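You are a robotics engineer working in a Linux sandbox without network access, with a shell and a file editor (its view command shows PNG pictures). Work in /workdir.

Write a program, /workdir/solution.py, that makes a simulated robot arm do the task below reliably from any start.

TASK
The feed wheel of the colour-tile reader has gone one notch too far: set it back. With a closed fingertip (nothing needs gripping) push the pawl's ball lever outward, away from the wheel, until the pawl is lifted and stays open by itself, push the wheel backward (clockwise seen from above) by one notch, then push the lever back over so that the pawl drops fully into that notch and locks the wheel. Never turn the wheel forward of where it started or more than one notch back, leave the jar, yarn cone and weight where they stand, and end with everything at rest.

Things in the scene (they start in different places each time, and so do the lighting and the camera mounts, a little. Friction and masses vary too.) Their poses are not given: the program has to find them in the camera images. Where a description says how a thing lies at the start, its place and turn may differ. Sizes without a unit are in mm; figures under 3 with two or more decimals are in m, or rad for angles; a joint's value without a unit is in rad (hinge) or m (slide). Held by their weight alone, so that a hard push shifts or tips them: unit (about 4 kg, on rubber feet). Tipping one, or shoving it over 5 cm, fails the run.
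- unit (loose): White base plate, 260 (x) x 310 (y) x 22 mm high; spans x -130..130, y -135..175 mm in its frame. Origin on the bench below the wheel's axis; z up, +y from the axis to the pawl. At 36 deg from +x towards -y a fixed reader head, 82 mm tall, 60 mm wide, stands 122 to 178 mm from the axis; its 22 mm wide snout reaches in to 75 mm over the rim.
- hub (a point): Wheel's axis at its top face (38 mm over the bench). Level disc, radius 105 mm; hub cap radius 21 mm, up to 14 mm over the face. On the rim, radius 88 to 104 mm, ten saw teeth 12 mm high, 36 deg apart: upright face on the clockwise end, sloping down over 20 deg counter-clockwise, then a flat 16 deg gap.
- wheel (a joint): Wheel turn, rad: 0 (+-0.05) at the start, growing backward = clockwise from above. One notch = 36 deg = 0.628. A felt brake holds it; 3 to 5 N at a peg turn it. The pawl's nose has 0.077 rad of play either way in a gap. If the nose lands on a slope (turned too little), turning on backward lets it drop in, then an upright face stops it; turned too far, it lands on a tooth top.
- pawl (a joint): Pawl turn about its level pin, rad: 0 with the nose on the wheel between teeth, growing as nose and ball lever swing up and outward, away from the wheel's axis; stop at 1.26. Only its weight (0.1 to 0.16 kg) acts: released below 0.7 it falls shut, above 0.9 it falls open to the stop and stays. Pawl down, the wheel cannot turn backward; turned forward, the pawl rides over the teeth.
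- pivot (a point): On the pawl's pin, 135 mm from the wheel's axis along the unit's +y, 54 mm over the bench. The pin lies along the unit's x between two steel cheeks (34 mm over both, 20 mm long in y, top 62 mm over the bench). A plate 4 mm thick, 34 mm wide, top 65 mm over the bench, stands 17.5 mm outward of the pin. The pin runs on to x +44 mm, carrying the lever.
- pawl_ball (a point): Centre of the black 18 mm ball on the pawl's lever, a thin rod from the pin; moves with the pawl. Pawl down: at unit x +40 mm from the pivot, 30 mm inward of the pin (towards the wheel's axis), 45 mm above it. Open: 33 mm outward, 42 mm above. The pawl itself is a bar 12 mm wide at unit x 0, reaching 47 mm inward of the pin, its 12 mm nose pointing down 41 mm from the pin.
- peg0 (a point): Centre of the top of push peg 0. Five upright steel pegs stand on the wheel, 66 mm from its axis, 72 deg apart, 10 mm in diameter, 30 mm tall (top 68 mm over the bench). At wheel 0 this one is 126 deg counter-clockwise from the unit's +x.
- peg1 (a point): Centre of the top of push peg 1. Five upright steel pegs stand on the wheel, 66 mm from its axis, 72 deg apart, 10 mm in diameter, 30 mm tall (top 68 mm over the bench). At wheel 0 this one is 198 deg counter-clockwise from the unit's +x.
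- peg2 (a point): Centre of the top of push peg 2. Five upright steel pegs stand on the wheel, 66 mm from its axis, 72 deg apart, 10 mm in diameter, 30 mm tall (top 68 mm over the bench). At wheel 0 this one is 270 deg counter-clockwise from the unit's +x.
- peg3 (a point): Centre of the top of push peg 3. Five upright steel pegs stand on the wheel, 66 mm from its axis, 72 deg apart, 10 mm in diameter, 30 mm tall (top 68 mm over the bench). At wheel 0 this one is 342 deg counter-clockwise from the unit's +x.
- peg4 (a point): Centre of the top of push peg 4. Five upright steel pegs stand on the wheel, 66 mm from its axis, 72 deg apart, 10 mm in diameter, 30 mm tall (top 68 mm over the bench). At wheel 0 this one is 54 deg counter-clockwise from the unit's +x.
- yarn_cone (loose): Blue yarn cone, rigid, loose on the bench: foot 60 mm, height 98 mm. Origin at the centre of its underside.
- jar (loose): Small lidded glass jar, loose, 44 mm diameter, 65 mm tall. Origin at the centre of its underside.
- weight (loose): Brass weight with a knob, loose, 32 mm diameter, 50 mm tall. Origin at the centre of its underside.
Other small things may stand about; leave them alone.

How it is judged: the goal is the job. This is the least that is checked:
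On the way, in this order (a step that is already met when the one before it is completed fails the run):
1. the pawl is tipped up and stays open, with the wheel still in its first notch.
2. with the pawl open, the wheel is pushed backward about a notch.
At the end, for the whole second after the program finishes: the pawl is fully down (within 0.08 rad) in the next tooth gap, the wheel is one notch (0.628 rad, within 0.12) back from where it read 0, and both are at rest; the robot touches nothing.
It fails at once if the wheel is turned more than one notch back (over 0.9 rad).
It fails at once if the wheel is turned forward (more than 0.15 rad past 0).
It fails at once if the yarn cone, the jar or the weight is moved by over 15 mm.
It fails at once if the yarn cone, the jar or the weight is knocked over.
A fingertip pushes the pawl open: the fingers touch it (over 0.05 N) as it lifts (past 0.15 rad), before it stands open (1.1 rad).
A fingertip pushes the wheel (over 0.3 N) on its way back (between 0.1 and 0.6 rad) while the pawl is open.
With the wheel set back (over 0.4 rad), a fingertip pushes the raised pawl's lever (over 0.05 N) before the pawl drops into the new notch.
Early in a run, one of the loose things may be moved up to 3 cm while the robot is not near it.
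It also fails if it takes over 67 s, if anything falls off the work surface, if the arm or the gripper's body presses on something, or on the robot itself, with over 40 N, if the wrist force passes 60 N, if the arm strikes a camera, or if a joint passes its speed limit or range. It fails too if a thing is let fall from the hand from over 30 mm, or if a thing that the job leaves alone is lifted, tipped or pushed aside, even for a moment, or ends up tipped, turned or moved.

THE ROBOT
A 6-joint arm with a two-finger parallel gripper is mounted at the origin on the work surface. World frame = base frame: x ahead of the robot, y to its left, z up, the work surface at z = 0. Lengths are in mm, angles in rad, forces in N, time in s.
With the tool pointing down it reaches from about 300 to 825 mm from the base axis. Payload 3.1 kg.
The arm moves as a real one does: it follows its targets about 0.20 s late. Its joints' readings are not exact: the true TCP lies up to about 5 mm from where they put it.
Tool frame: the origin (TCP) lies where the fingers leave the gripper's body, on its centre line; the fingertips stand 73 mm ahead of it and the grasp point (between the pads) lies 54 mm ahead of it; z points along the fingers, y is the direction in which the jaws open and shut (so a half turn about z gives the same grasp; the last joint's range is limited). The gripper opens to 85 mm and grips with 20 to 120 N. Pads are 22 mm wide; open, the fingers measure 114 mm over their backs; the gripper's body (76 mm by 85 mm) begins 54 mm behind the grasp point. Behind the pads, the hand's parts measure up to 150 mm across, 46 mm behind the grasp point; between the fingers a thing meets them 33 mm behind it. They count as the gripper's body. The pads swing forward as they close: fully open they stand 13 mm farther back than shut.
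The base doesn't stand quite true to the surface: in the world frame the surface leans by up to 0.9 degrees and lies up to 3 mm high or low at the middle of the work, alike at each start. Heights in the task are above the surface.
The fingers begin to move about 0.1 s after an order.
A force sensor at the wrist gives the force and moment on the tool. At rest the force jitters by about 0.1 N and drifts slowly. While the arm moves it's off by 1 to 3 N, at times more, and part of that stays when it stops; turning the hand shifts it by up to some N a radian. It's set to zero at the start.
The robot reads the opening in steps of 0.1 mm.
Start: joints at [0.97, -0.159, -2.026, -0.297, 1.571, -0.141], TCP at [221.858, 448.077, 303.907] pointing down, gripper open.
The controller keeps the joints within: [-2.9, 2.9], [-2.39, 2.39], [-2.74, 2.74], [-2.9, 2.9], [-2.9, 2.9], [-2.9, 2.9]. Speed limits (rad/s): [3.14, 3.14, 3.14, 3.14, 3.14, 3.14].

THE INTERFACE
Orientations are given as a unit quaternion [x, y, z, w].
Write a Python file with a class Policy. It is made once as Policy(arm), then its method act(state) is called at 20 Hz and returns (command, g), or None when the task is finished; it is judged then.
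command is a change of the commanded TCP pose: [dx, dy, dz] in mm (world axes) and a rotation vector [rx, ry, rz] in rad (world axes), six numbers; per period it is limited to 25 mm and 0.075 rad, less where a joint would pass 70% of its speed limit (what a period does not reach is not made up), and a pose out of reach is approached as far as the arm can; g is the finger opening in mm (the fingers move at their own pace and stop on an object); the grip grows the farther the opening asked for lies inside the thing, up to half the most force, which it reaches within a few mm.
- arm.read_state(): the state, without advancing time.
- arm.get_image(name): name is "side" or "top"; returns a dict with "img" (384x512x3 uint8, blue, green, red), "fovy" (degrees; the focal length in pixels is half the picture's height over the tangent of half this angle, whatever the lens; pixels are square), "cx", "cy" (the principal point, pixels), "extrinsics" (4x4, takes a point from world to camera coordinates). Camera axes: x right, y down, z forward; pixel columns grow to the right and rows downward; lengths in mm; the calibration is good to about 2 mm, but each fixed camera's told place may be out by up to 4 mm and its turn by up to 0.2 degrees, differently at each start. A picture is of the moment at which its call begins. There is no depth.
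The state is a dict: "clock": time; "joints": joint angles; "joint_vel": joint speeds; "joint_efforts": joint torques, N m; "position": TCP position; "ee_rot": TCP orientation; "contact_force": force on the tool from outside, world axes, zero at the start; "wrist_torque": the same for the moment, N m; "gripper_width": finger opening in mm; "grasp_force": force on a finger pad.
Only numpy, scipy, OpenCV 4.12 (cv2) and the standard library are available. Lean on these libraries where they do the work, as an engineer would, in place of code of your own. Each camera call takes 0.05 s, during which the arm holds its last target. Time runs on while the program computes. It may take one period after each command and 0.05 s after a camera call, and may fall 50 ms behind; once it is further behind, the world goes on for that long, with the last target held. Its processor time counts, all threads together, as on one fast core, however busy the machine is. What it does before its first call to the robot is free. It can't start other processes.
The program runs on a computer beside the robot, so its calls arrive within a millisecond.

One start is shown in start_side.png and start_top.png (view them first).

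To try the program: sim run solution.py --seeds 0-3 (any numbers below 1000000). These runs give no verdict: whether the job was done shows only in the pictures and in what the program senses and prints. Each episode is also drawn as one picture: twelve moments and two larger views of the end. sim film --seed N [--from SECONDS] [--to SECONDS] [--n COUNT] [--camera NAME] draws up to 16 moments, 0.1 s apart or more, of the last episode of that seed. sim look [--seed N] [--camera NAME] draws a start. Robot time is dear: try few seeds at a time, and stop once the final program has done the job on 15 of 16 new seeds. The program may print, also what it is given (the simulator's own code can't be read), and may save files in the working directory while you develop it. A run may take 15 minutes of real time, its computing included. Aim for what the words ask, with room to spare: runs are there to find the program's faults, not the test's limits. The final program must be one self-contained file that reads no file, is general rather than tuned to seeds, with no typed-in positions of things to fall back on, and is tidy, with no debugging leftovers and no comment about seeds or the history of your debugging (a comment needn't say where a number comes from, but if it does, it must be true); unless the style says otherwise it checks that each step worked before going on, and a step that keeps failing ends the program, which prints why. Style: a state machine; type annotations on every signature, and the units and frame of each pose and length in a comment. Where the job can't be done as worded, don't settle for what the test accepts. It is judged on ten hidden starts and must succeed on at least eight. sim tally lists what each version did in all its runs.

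View /workdir/start_side.png

View /workdir/start_top.png

```bash
cd /workdir; ls -la; sim --help; nproc; python3 -V
```

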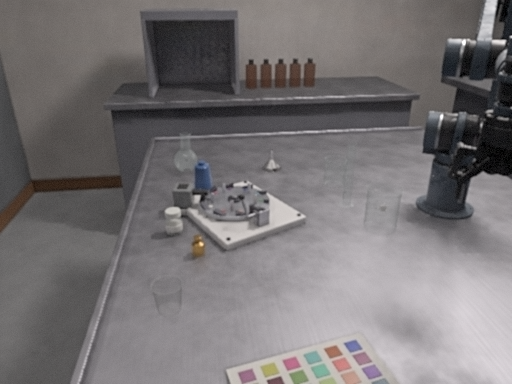

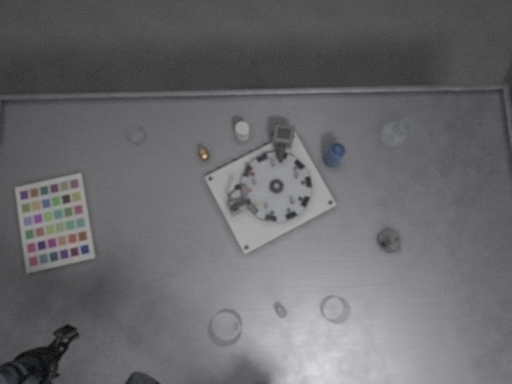

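```text
total 500
drwxr-xr-x  3 agent agent   4096 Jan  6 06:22 .
drwxr-xr-x 23 root  root    4096 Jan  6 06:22 ..
drwxr-xr-x  2 agent agent   4096 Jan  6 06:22 pics
-rw-r--r--  1 agent agent 250133 Jan  1  1970 start_side.png
-rw-r--r--  1 agent agent 242303 Jan  1  1970 start_top.png
usage: sim [-h] {run,look,film,tally} ...

positional arguments:
  {run,look,film,tally}

options:
  -h, --help            show this help message and exit
4
Python 3.13.15
```

```bash
cd /workdir; sim run --help; sim look --help; sim film --help; sim tally --help; python3 -c "
import cv2,scipy,numpy;print(cv2.__version__,scipy.__version__,numpy.__version__)
for n,(x,y) in (('top',(180,105)),('side',(150,140))):
    i=cv2.imread(f'start_{n}.png');cv2.imwrite(f'/tmp/z_{n}.png',cv2.resize(i[y:y+160,x:x+180],None,fx=6,fy=6,interpolation=cv2.INTER_CUBIC))
"; pip list 2>/dev/null
```

View /tmp/z_top.png

View /tmp/z_side.png

```text
usage: sim run [-h] [--seeds SEEDS] [--film] program

positional arguments:
  program

options:
  -h, --help     show this help message and exit
  --seeds SEEDS
  --film
usage: sim look [-h] [--seed SEED] [--camera CAMERA]

options:
  -h, --help       show this help message and exit
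  --seed SEED
  --camera CAMERA
usage: sim film [-h] [--seed SEED] [--from START] [--to STOP] [--n N]
                [--camera CAMERA]

options:
  -h, --help       show this help message and exit
  --seed SEED
  --from START
  --to STOP
  --n N
  --camera CAMERA
usage: sim tally [-h] [program]

positional arguments:
  program

options:
  -h, --help  show this help message and exit
4.12.0 1.16.1 2.3.5
```

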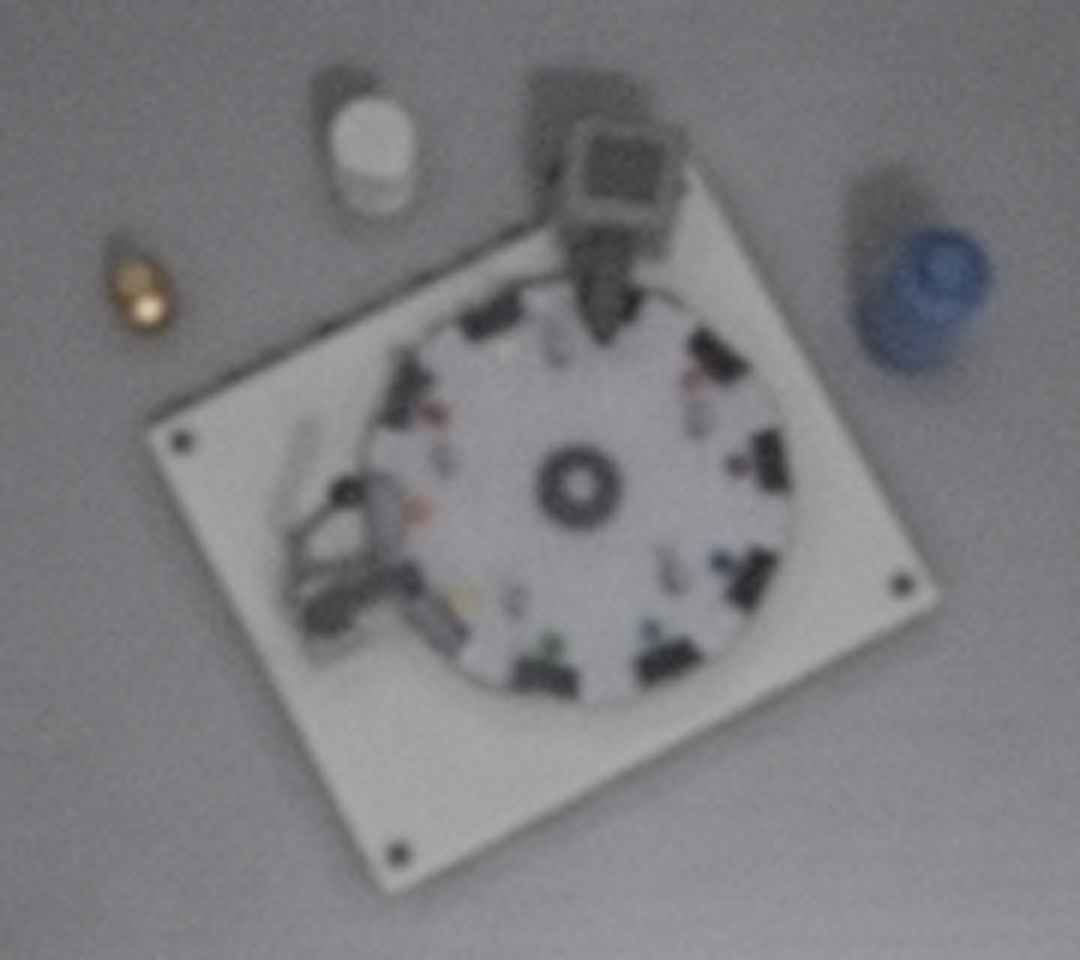

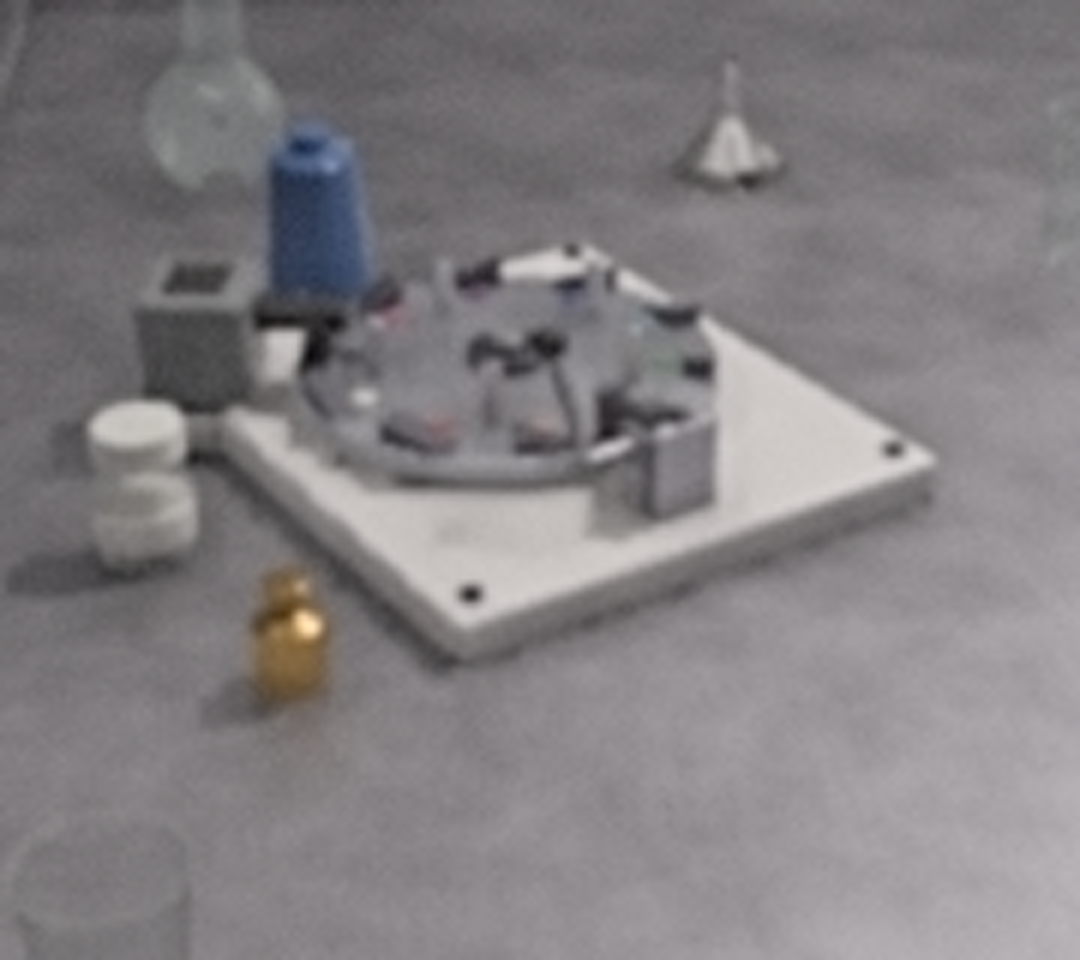

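```bash
cd /workdir; mkdir -p dev data; cat > dev/grab.py <<'E'
import numpy as np, pickle, time, os
class Policy:
    def __init__(s, arm):
        s.arm=arm
        d={n:[arm.get_image(n) for _ in range(3)] for n in ('top','side')}
        d['state']=arm.read_state()
        k=len([f for f in os.listdir('/workdir/data') if f.startswith('g')])
        pickle.dump(d,open(f'/workdir/data/g{time.time():.3f}.pkl','wb'))
        for n in ('top','side'):
            print(n,{k:np.round(v,4).tolist() for k,v in d[n][0].items() if k!='img'})
        print(d['state'])
    def act(s,state): return None
E
time sim run dev/grab.py --seeds 0-3; ls data pics
```

```text
seed 0: ran (1.6 s)
  peaks (forces smoothed over 0.04 s; joint_speed as a share of its limit): {'wrist_N': 0.07, 'joint_speed': 0.0}
  printed:
    top {'fovy': 49.3616, 'cx': 256.1088, 'cy': 193.6008, 'extrinsics': [[-0.0059, -0.9999, 0.0089, 6.6755], [-0.9845, 0.0042, -0.1754, 605.3599], [0.1753, -0.0098, -0.9845, 1122.9566], [0.0, 0.0, 0.0, 1.0]]}
    side {'fovy': 49.9076, 'cx': 255.2225, 'cy': 189.8631, 'extrinsics': [[-0.9941, 0.1069, 0.0161, 597.2082], [0.0289, 0.4064, -0.9133, 60.2432], [-0.1042, -0.9074, -0.4071, 1249.33], [0.0, 0.0, 0.0, 1.0]]}
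    {'clock': 0.3, 'joints': array([ 0.96939535, -0.15859509, -2.03289867, -0.2894457 ,  1.5730086 ,
           -0.14099939]), 'joint_vel': array([-0.00029389,  0.00059543, -0.00040385,  0.00066672, -0.00070835,
           -0.00028148]), 'joint_efforts': array([ 2.91431188e-02, -2.34454811e+01,  1.82498422e+01, -4.44071457e+00,
           -6.83410296e-03, -2.90423168e-02]), 'position': array([220.15500464, 445.6910636 , 298.72197244]), 'ee_rot': array([ 0.849779  ,  0.52709108, -0.00688135,  0.00181697]), 'contact_force': array([-0.04716073, -0.03677035, -0.00446005]), 'wrist_torque': array([-5.48767407e-03, -7.12035938e-05,  6.31988152e-03]), 'grasp_force': 0.0, 'gripper_width': 85.40999999999998}
seed 1: ran (1.6 s)
  peaks (forces smoothed over 0.04 s; joint_speed as a share of its limit): {'wrist_N': 0.07, 'joint_speed': 0.0}
  printed:
    top {'fovy': 49.3616, 'cx': 256.1088, 'cy': 193.6008, 'extrinsics': [[-0.0199, -0.9998, 0.0039, 27.9809], [-0.9828, 0.0189, -0.1836, 603.5931], [0.1835, -0.0075, -0.983, 1142.9169], [0.0, 0.0, 0.0, 1.0]]}
    side {'fovy': 49.9076, 'cx': 255.2225, 'cy': 189.8631, 'extrinsics': [[-0.9915, 0.1278, -0.0224, 592.7546], [0.0735, 0.4103, -0.909, 28.413], [-0.107, -0.9029, -0.4162, 1270.7638], [0.0, 0.0, 0.0, 1.0]]}
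    {'clock': 0.3, 'joints': array([ 0.969385  , -0.15860485, -2.03288507, -0.28942207,  1.57301714,
           -0.14099461]), 'joint_vel': array([-1.47962910e-04, -2.05212791e-04, -4.02324066e-04, -1.51889988e-05,
           -8.52167778e-04, -2.92028797e-05]), 'joint_efforts': array([ 3.85146346e-02, -2.34085818e+01,  1.82230901e+01, -4.38238973e+00,
            1.71728901e-02, -3.31543707e-02]), 'position': array([220.15803111, 445.6888856 , 298.72934196]), 'ee_rot': array([ 0.84978299,  0.52708462, -0.0068832 ,  0.0018131 ]), 'contact_force': array([-0.0537193 , -0.01421942, -0.00825778]), 'wrist_torque': array([-0.00413537, -0.00778881, -0.00893153]), 'grasp_force': 0.0, 'gripper_width': 85.40999999999998}
seed 2: ran (1.6 s)
  peaks (forces smoothed over 0.04 s; joint_speed as a share of its limit): {'wrist_N': 0.07, 'joint_speed': 0.0}
  printed:
    top {'fovy': 49.3616, 'cx': 256.1088, 'cy': 193.6008, 'extrinsics': [[0.0147, -0.9993, 0.0351, -6.2329], [-0.9839, -0.0207, -0.1776, 607.9747], [0.1782, -0.032, -0.9835, 1147.9282], [0.0, 0.0, 0.0, 1.0]]}
    side {'fovy': 49.9076, 'cx': 255.2225, 'cy': 189.8631, 'extrinsics': [[-0.9955, 0.0948, 0.0038, 611.1094], [0.0371, 0.4256, -0.9042, 54.0673], [-0.0873, -0.9, -0.4272, 1270.9275], [0.0, 0.0, 0.0, 1.0]]}
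    {'clock': 0.3, 'joints': array([ 0.96938641, -0.15858799, -2.03290079, -0.28944542,  1.57300319,
           -0.1409947 ]), 'joint_vel': array([-0.00053113, -0.00014849, -0.00080905, -0.0002183 , -0.00035536,
           -0.00058914]), 'joint_efforts': array([ 4.42487396e-02, -2.34573574e+01,  1.82530072e+01, -4.38883363e+00,
           -4.64520532e-03, -4.89023060e-02]), 'position': array([220.15961151, 445.68847382, 298.71725998]), 'ee_rot': array([ 0.84978256,  0.52708528, -0.00688462,  0.00182135]), 'contact_force': array([ 0.03535846, -0.10793941, -0.03846173]), 'wrist_torque': array([-0.0079651 ,  0.00672828, -0.00099753]), 'grasp_force': 0.0, 'gripper_width': 85.40999999999998}
seed 3: ran (1.6 s)
  peaks (forces smoothed over 0.04 s; joint_speed as a share of its limit): {'wrist_N': 0.07, 'joint_speed': 0.0}
  printed:
    top {'fovy': 49.3616, 'cx': 256.1088, 'cy': 193.6008, 'extrinsics': [[0.0231, -0.9997, -0.0009, 17.8042], [-0.9886, -0.0227, -0.1491, 587.6042], [0.149, 0.0043, -0.9888, 1163.9885], [0.0, 0.0, 0.0, 1.0]]}
    side {'fovy': 49.9076, 'cx': 255.2225, 'cy': 189.8631, 'extrinsics': [[-0.9944, 0.1054, 0.007, 581.4143], [0.0342, 0.3844, -0.9225, 76.3523], [-0.0999, -0.9171, -0.3859, 1262.5642], [0.0, 0.0, 0.0, 1.0]]}
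    {'clock': 0.3, 'joints': array([ 0.96939394, -0.15860302, -2.03289836, -0.28943586,  1.57300574,
           -0.14098723]), 'joint_vel': array([-8.84539724e-04, -2.59769992e-04, -8.37295380e-05, -2.44184566e-04,
           -5.06978665e-04, -1.36912860e-04]), 'joint_efforts': array([ 9.92525357e-02, -2.34344419e+01,  1.82623153e+01, -4.36805019e+00,
            1.84759565e-02, -5.61865676e-02]), 'position': array([220.1548614 , 445.68881809, 298.72401448]), 'ee_rot': array([ 0.84978257,  0.52708532, -0.0068815 ,  0.00181864]), 'contact_force': array([-0.06614456,  0.03786884, -0.03996548]), 'wrist_torque': array([ 0.00230797,  0.01046576, -0.00241448]), 'grasp_force': 0.0, 'gripper_width': 85.40999999999998}
4 run
data:
g1799216588.357.pkl
g1799216588.715.pkl
g1799216589.397.pkl
g1799216589.564.pkl

pics:

real	0m15.218s
user	0m0.047s
sys	0m0.024s
```

```bash
cd /workdir; sim run dev/grab.py --seeds 4-15 | grep -c ran; python3 -c "
import cv2,pickle,glob,numpy as np
D=[pickle.load(open(f,'rb')) for f in sorted(glob.glob('data/g*.pkl'))]
for n in ('top','side'):
  for h in (0,1):
    I=[d[n][0]['img'] for d in D][h*8:h*8+8]+[np.zeros((384,512,3),np.uint8)]
    cv2.imwrite(f'/tmp/m_{n}{h}.png',np.vstack([np.hstack(I[i*3:i*3+3]) for i in range(3)]))
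"
```

View /tmp/m_top0.png

View /tmp/m_top1.png

View /tmp/m_side0.png

```text
12
```

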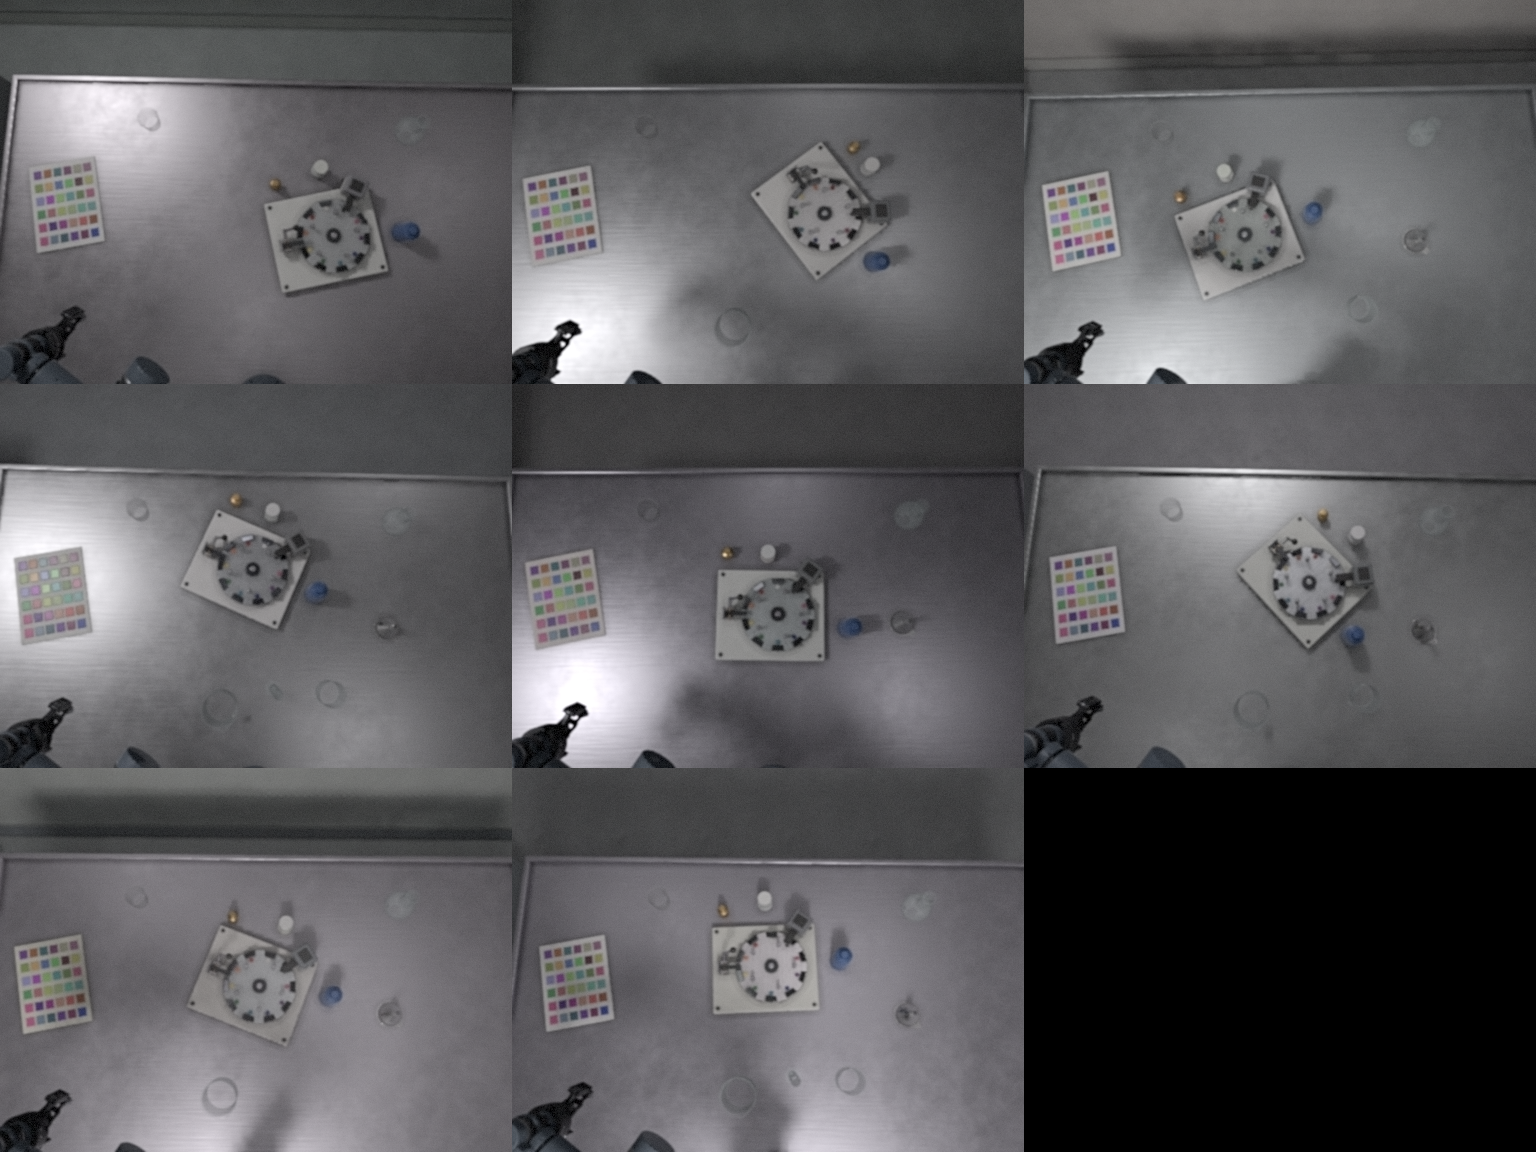

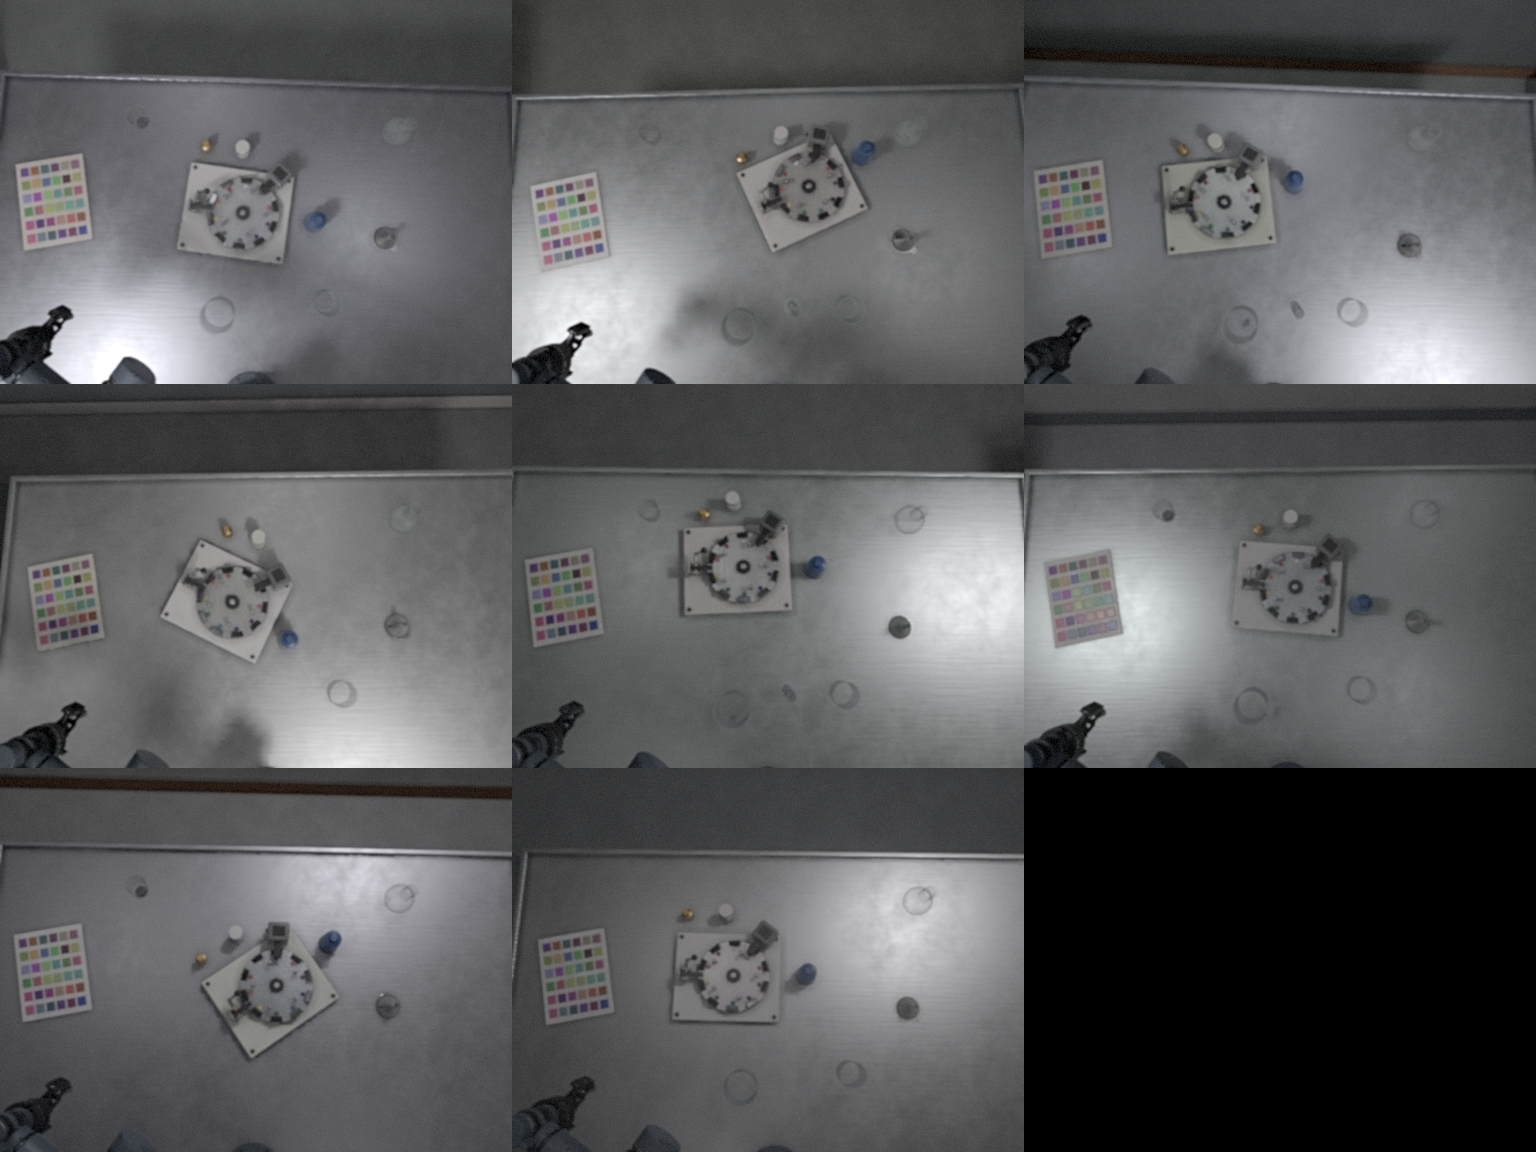

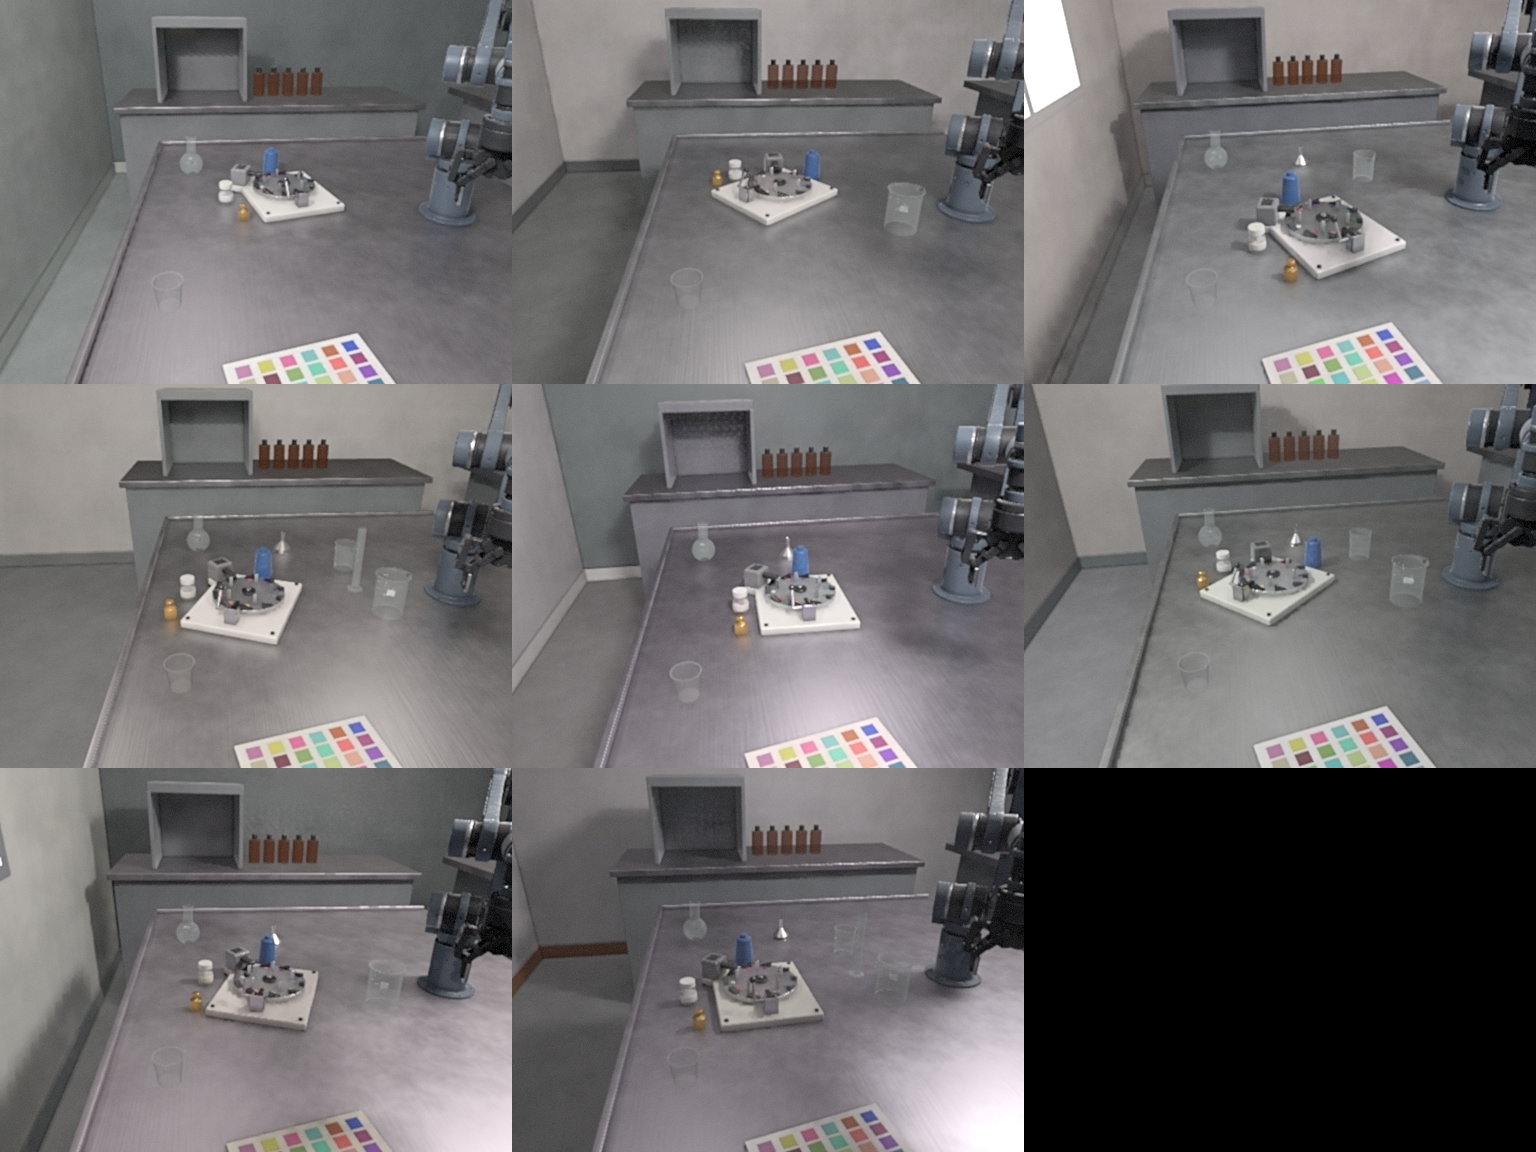

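```bash
cd /workdir; cat > dev/v0.py <<'E'
import cv2,pickle,glob,numpy as np,time
from scipy.optimize import least_squares
D=[pickle.load(open(f,'rb')) for f in sorted(glob.glob('/workdir/data/g*.pkl'))]
class V:
    def __init__(s,shots):
        s.img=np.mean([x['img'] for x in shots],0).astype(np.float32); x=shots[0]
        s.E=np.array(x['extrinsics']); s.f=192/np.tan(np.radians(x['fovy'])/2); s.c=np.array([x['cx'],x['cy']])
        s.g=np.log(s.img.mean(2)+5)
    def proj(s,P):
        q=P@s.E[:3,:3].T+s.E[:3,3]; return q[...,:2]/q[...,2:]*s.f+s.c
    def samp(s,im,P):
        u=s.proj(P).astype(np.float32); return cv2.remap(im,u,None,cv2.INTER_CUBIC)
def W(p,P):
    c,s=np.cos(p[3]),np.sin(p[3]); return P@np.array([[c,s,0],[-s,c,0],[0,0,1]])+p[:3]
def tmpl(yaw,step=4):
    a=np.arange(-220,221,step); X,Y=np.meshgrid(a,a,indexing='ij'); c,s=np.cos(yaw),np.sin(yaw)
    x=c*X+s*Y;y=-s*X+c*Y; r=np.hypot(x,y); t=np.degrees(np.arctan2(y,x))
    T=np.zeros(x.shape,np.float32)
    T[(abs(x)<130)&(y>-135)&(y<175)]=.3
    T[r<105]=.1
    T[r<21]=-.8
    T[(r>88)&(r<104)&((t+10)%36<20)]=-.6
    T[(abs(x)<14)&(y>90)&(y<155)]=-.5
    u=x*np.cos(-.628)+y*np.sin(-.628);v=-x*np.sin(-.628)+y*np.cos(-.628)
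    T[(u>122)&(u<178)&(abs(v)<30)]=-.3
    T[(u>75)&(u<122)&(abs(v)<11)]=-.5
    return T
def hp(a): return cv2.GaussianBlur(a,(0,0),1)-cv2.GaussianBlur(a,(0,0),6)
def coarse(v):
    xs=np.arange(80,1050,4);ys=np.arange(-620,620,4);X,Y=np.meshgrid(xs,ys,indexing='ij')
    o=hp(v.samp(v.g,np.dstack([X,Y,0*X+40.])))
    R=[]
    for yaw in np.radians(np.arange(-180,180,4)):
        m=cv2.matchTemplate(o,hp(tmpl(yaw)),cv2.TM_CCOEFF_NORMED);_,b,_,l=cv2.minMaxLoc(m)
        R.append((b,xs[l[1]]+220,ys[l[0]]+220,yaw))
    R.sort(reverse=True); alt=[r for r in R if abs(r[3]-R[0][3])>.3][0]
    return R[0],alt
def ortho(v,p,z,step=1):
    a=np.arange(-200,200,step);X,Y=np.meshgrid(a,-a)
    return v.samp(v.img,W(p,np.dstack([X,Y,0*X+z])))
if __name__=='__main__':
    O=[];PP=[]
    for d in D:
        v=V(d['top']);t=time.time();b,alt=coarse(v);print(np.round(b,3),np.round(alt,2),round(time.time()-t,2))
        p=np.array([b[1],b[2],0,b[3]]);PP.append(p);O.append(ortho(v,p,22))
    np.save('/workdir/data/coarse.npy',PP)
    cv2.imwrite('/tmp/o.png',np.vstack([np.hstack(O[i*4:i*4+4]) for i in range(4)])*1.3)
E
python3 dev/v0.py
```

View /tmp/o.png

```text
[ 7.72e-01  4.72e+02 -1.92e+02  2.09e-01] [   0.57  472.   -192.     -2.93] 0.43
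[   0.724  552.    -156.      -0.977] [ 5.80e-01  5.52e+02 -1.56e+02 -3.50e-01] 0.34
[7.39e-01 4.92e+02 1.20e+02 3.49e-01] [  0.53 492.   120.    -2.72] 0.39
[ 7.19e-01  6.36e+02  1.60e+01 -4.19e-01] [5.00e-01 6.36e+02 1.20e+01 2.65e+00] 0.29
[  0.759 496.    -20.      0.   ] [  0.54 496.   -20.     0.56] 0.32
[  0.691 592.    -52.     -0.838] [ 5.20e-01  5.92e+02 -5.20e+01  2.30e+00] 0.32
[ 7.37e-01  5.44e+02 -8.00e+00 -3.49e-01] [ 5.70e-01  5.44e+02 -8.00e+00  2.80e-01] 0.46
[  0.706 600.     16.      0.   ] [5.8e-01 6.0e+02 1.6e+01 6.3e-01] 0.46
[ 6.94e-01  5.28e+02  3.60e+01 -7.00e-02] [5.00e-01 5.28e+02 3.60e+01 3.07e+00] 0.46
[ 7.69e-01  6.36e+02 -1.08e+02  4.19e-01] [ 5.50e-01  6.36e+02 -1.08e+02 -8.40e-01] 0.48
[7.39e-01 5.80e+02 1.60e+02 1.40e-01] [  0.58 576.   160.    -3.  ] 0.46
[ 7.53e-01  5.36e+02  9.60e+01 -4.89e-01] [  0.56 536.    96.     0.77] 0.46
[7.16e-01 6.36e+02 8.00e+01 7.00e-02] [ 5.30e-01  6.36e+02  8.00e+01 -3.07e+00] 0.48
[ 6.93e-01  5.72e+02 -2.80e+01 -7.00e-02] [ 5.30e-01  5.72e+02 -2.80e+01 -1.33e+00] 0.47
[  0.688 516.    -52.      0.628] [ 4.90e-01  5.16e+02 -5.20e+01  1.88e+00] 0.46
[  0.656 552.    132.      0.   ] [ 5.00e-01  5.52e+02  1.32e+02 -3.14e+00] 0.48
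[ WARN:0@8.801] global loadsave.cpp:1063 imwrite_ Unsupported depth image for selected encoder is fallbacked to CV_8U.
```

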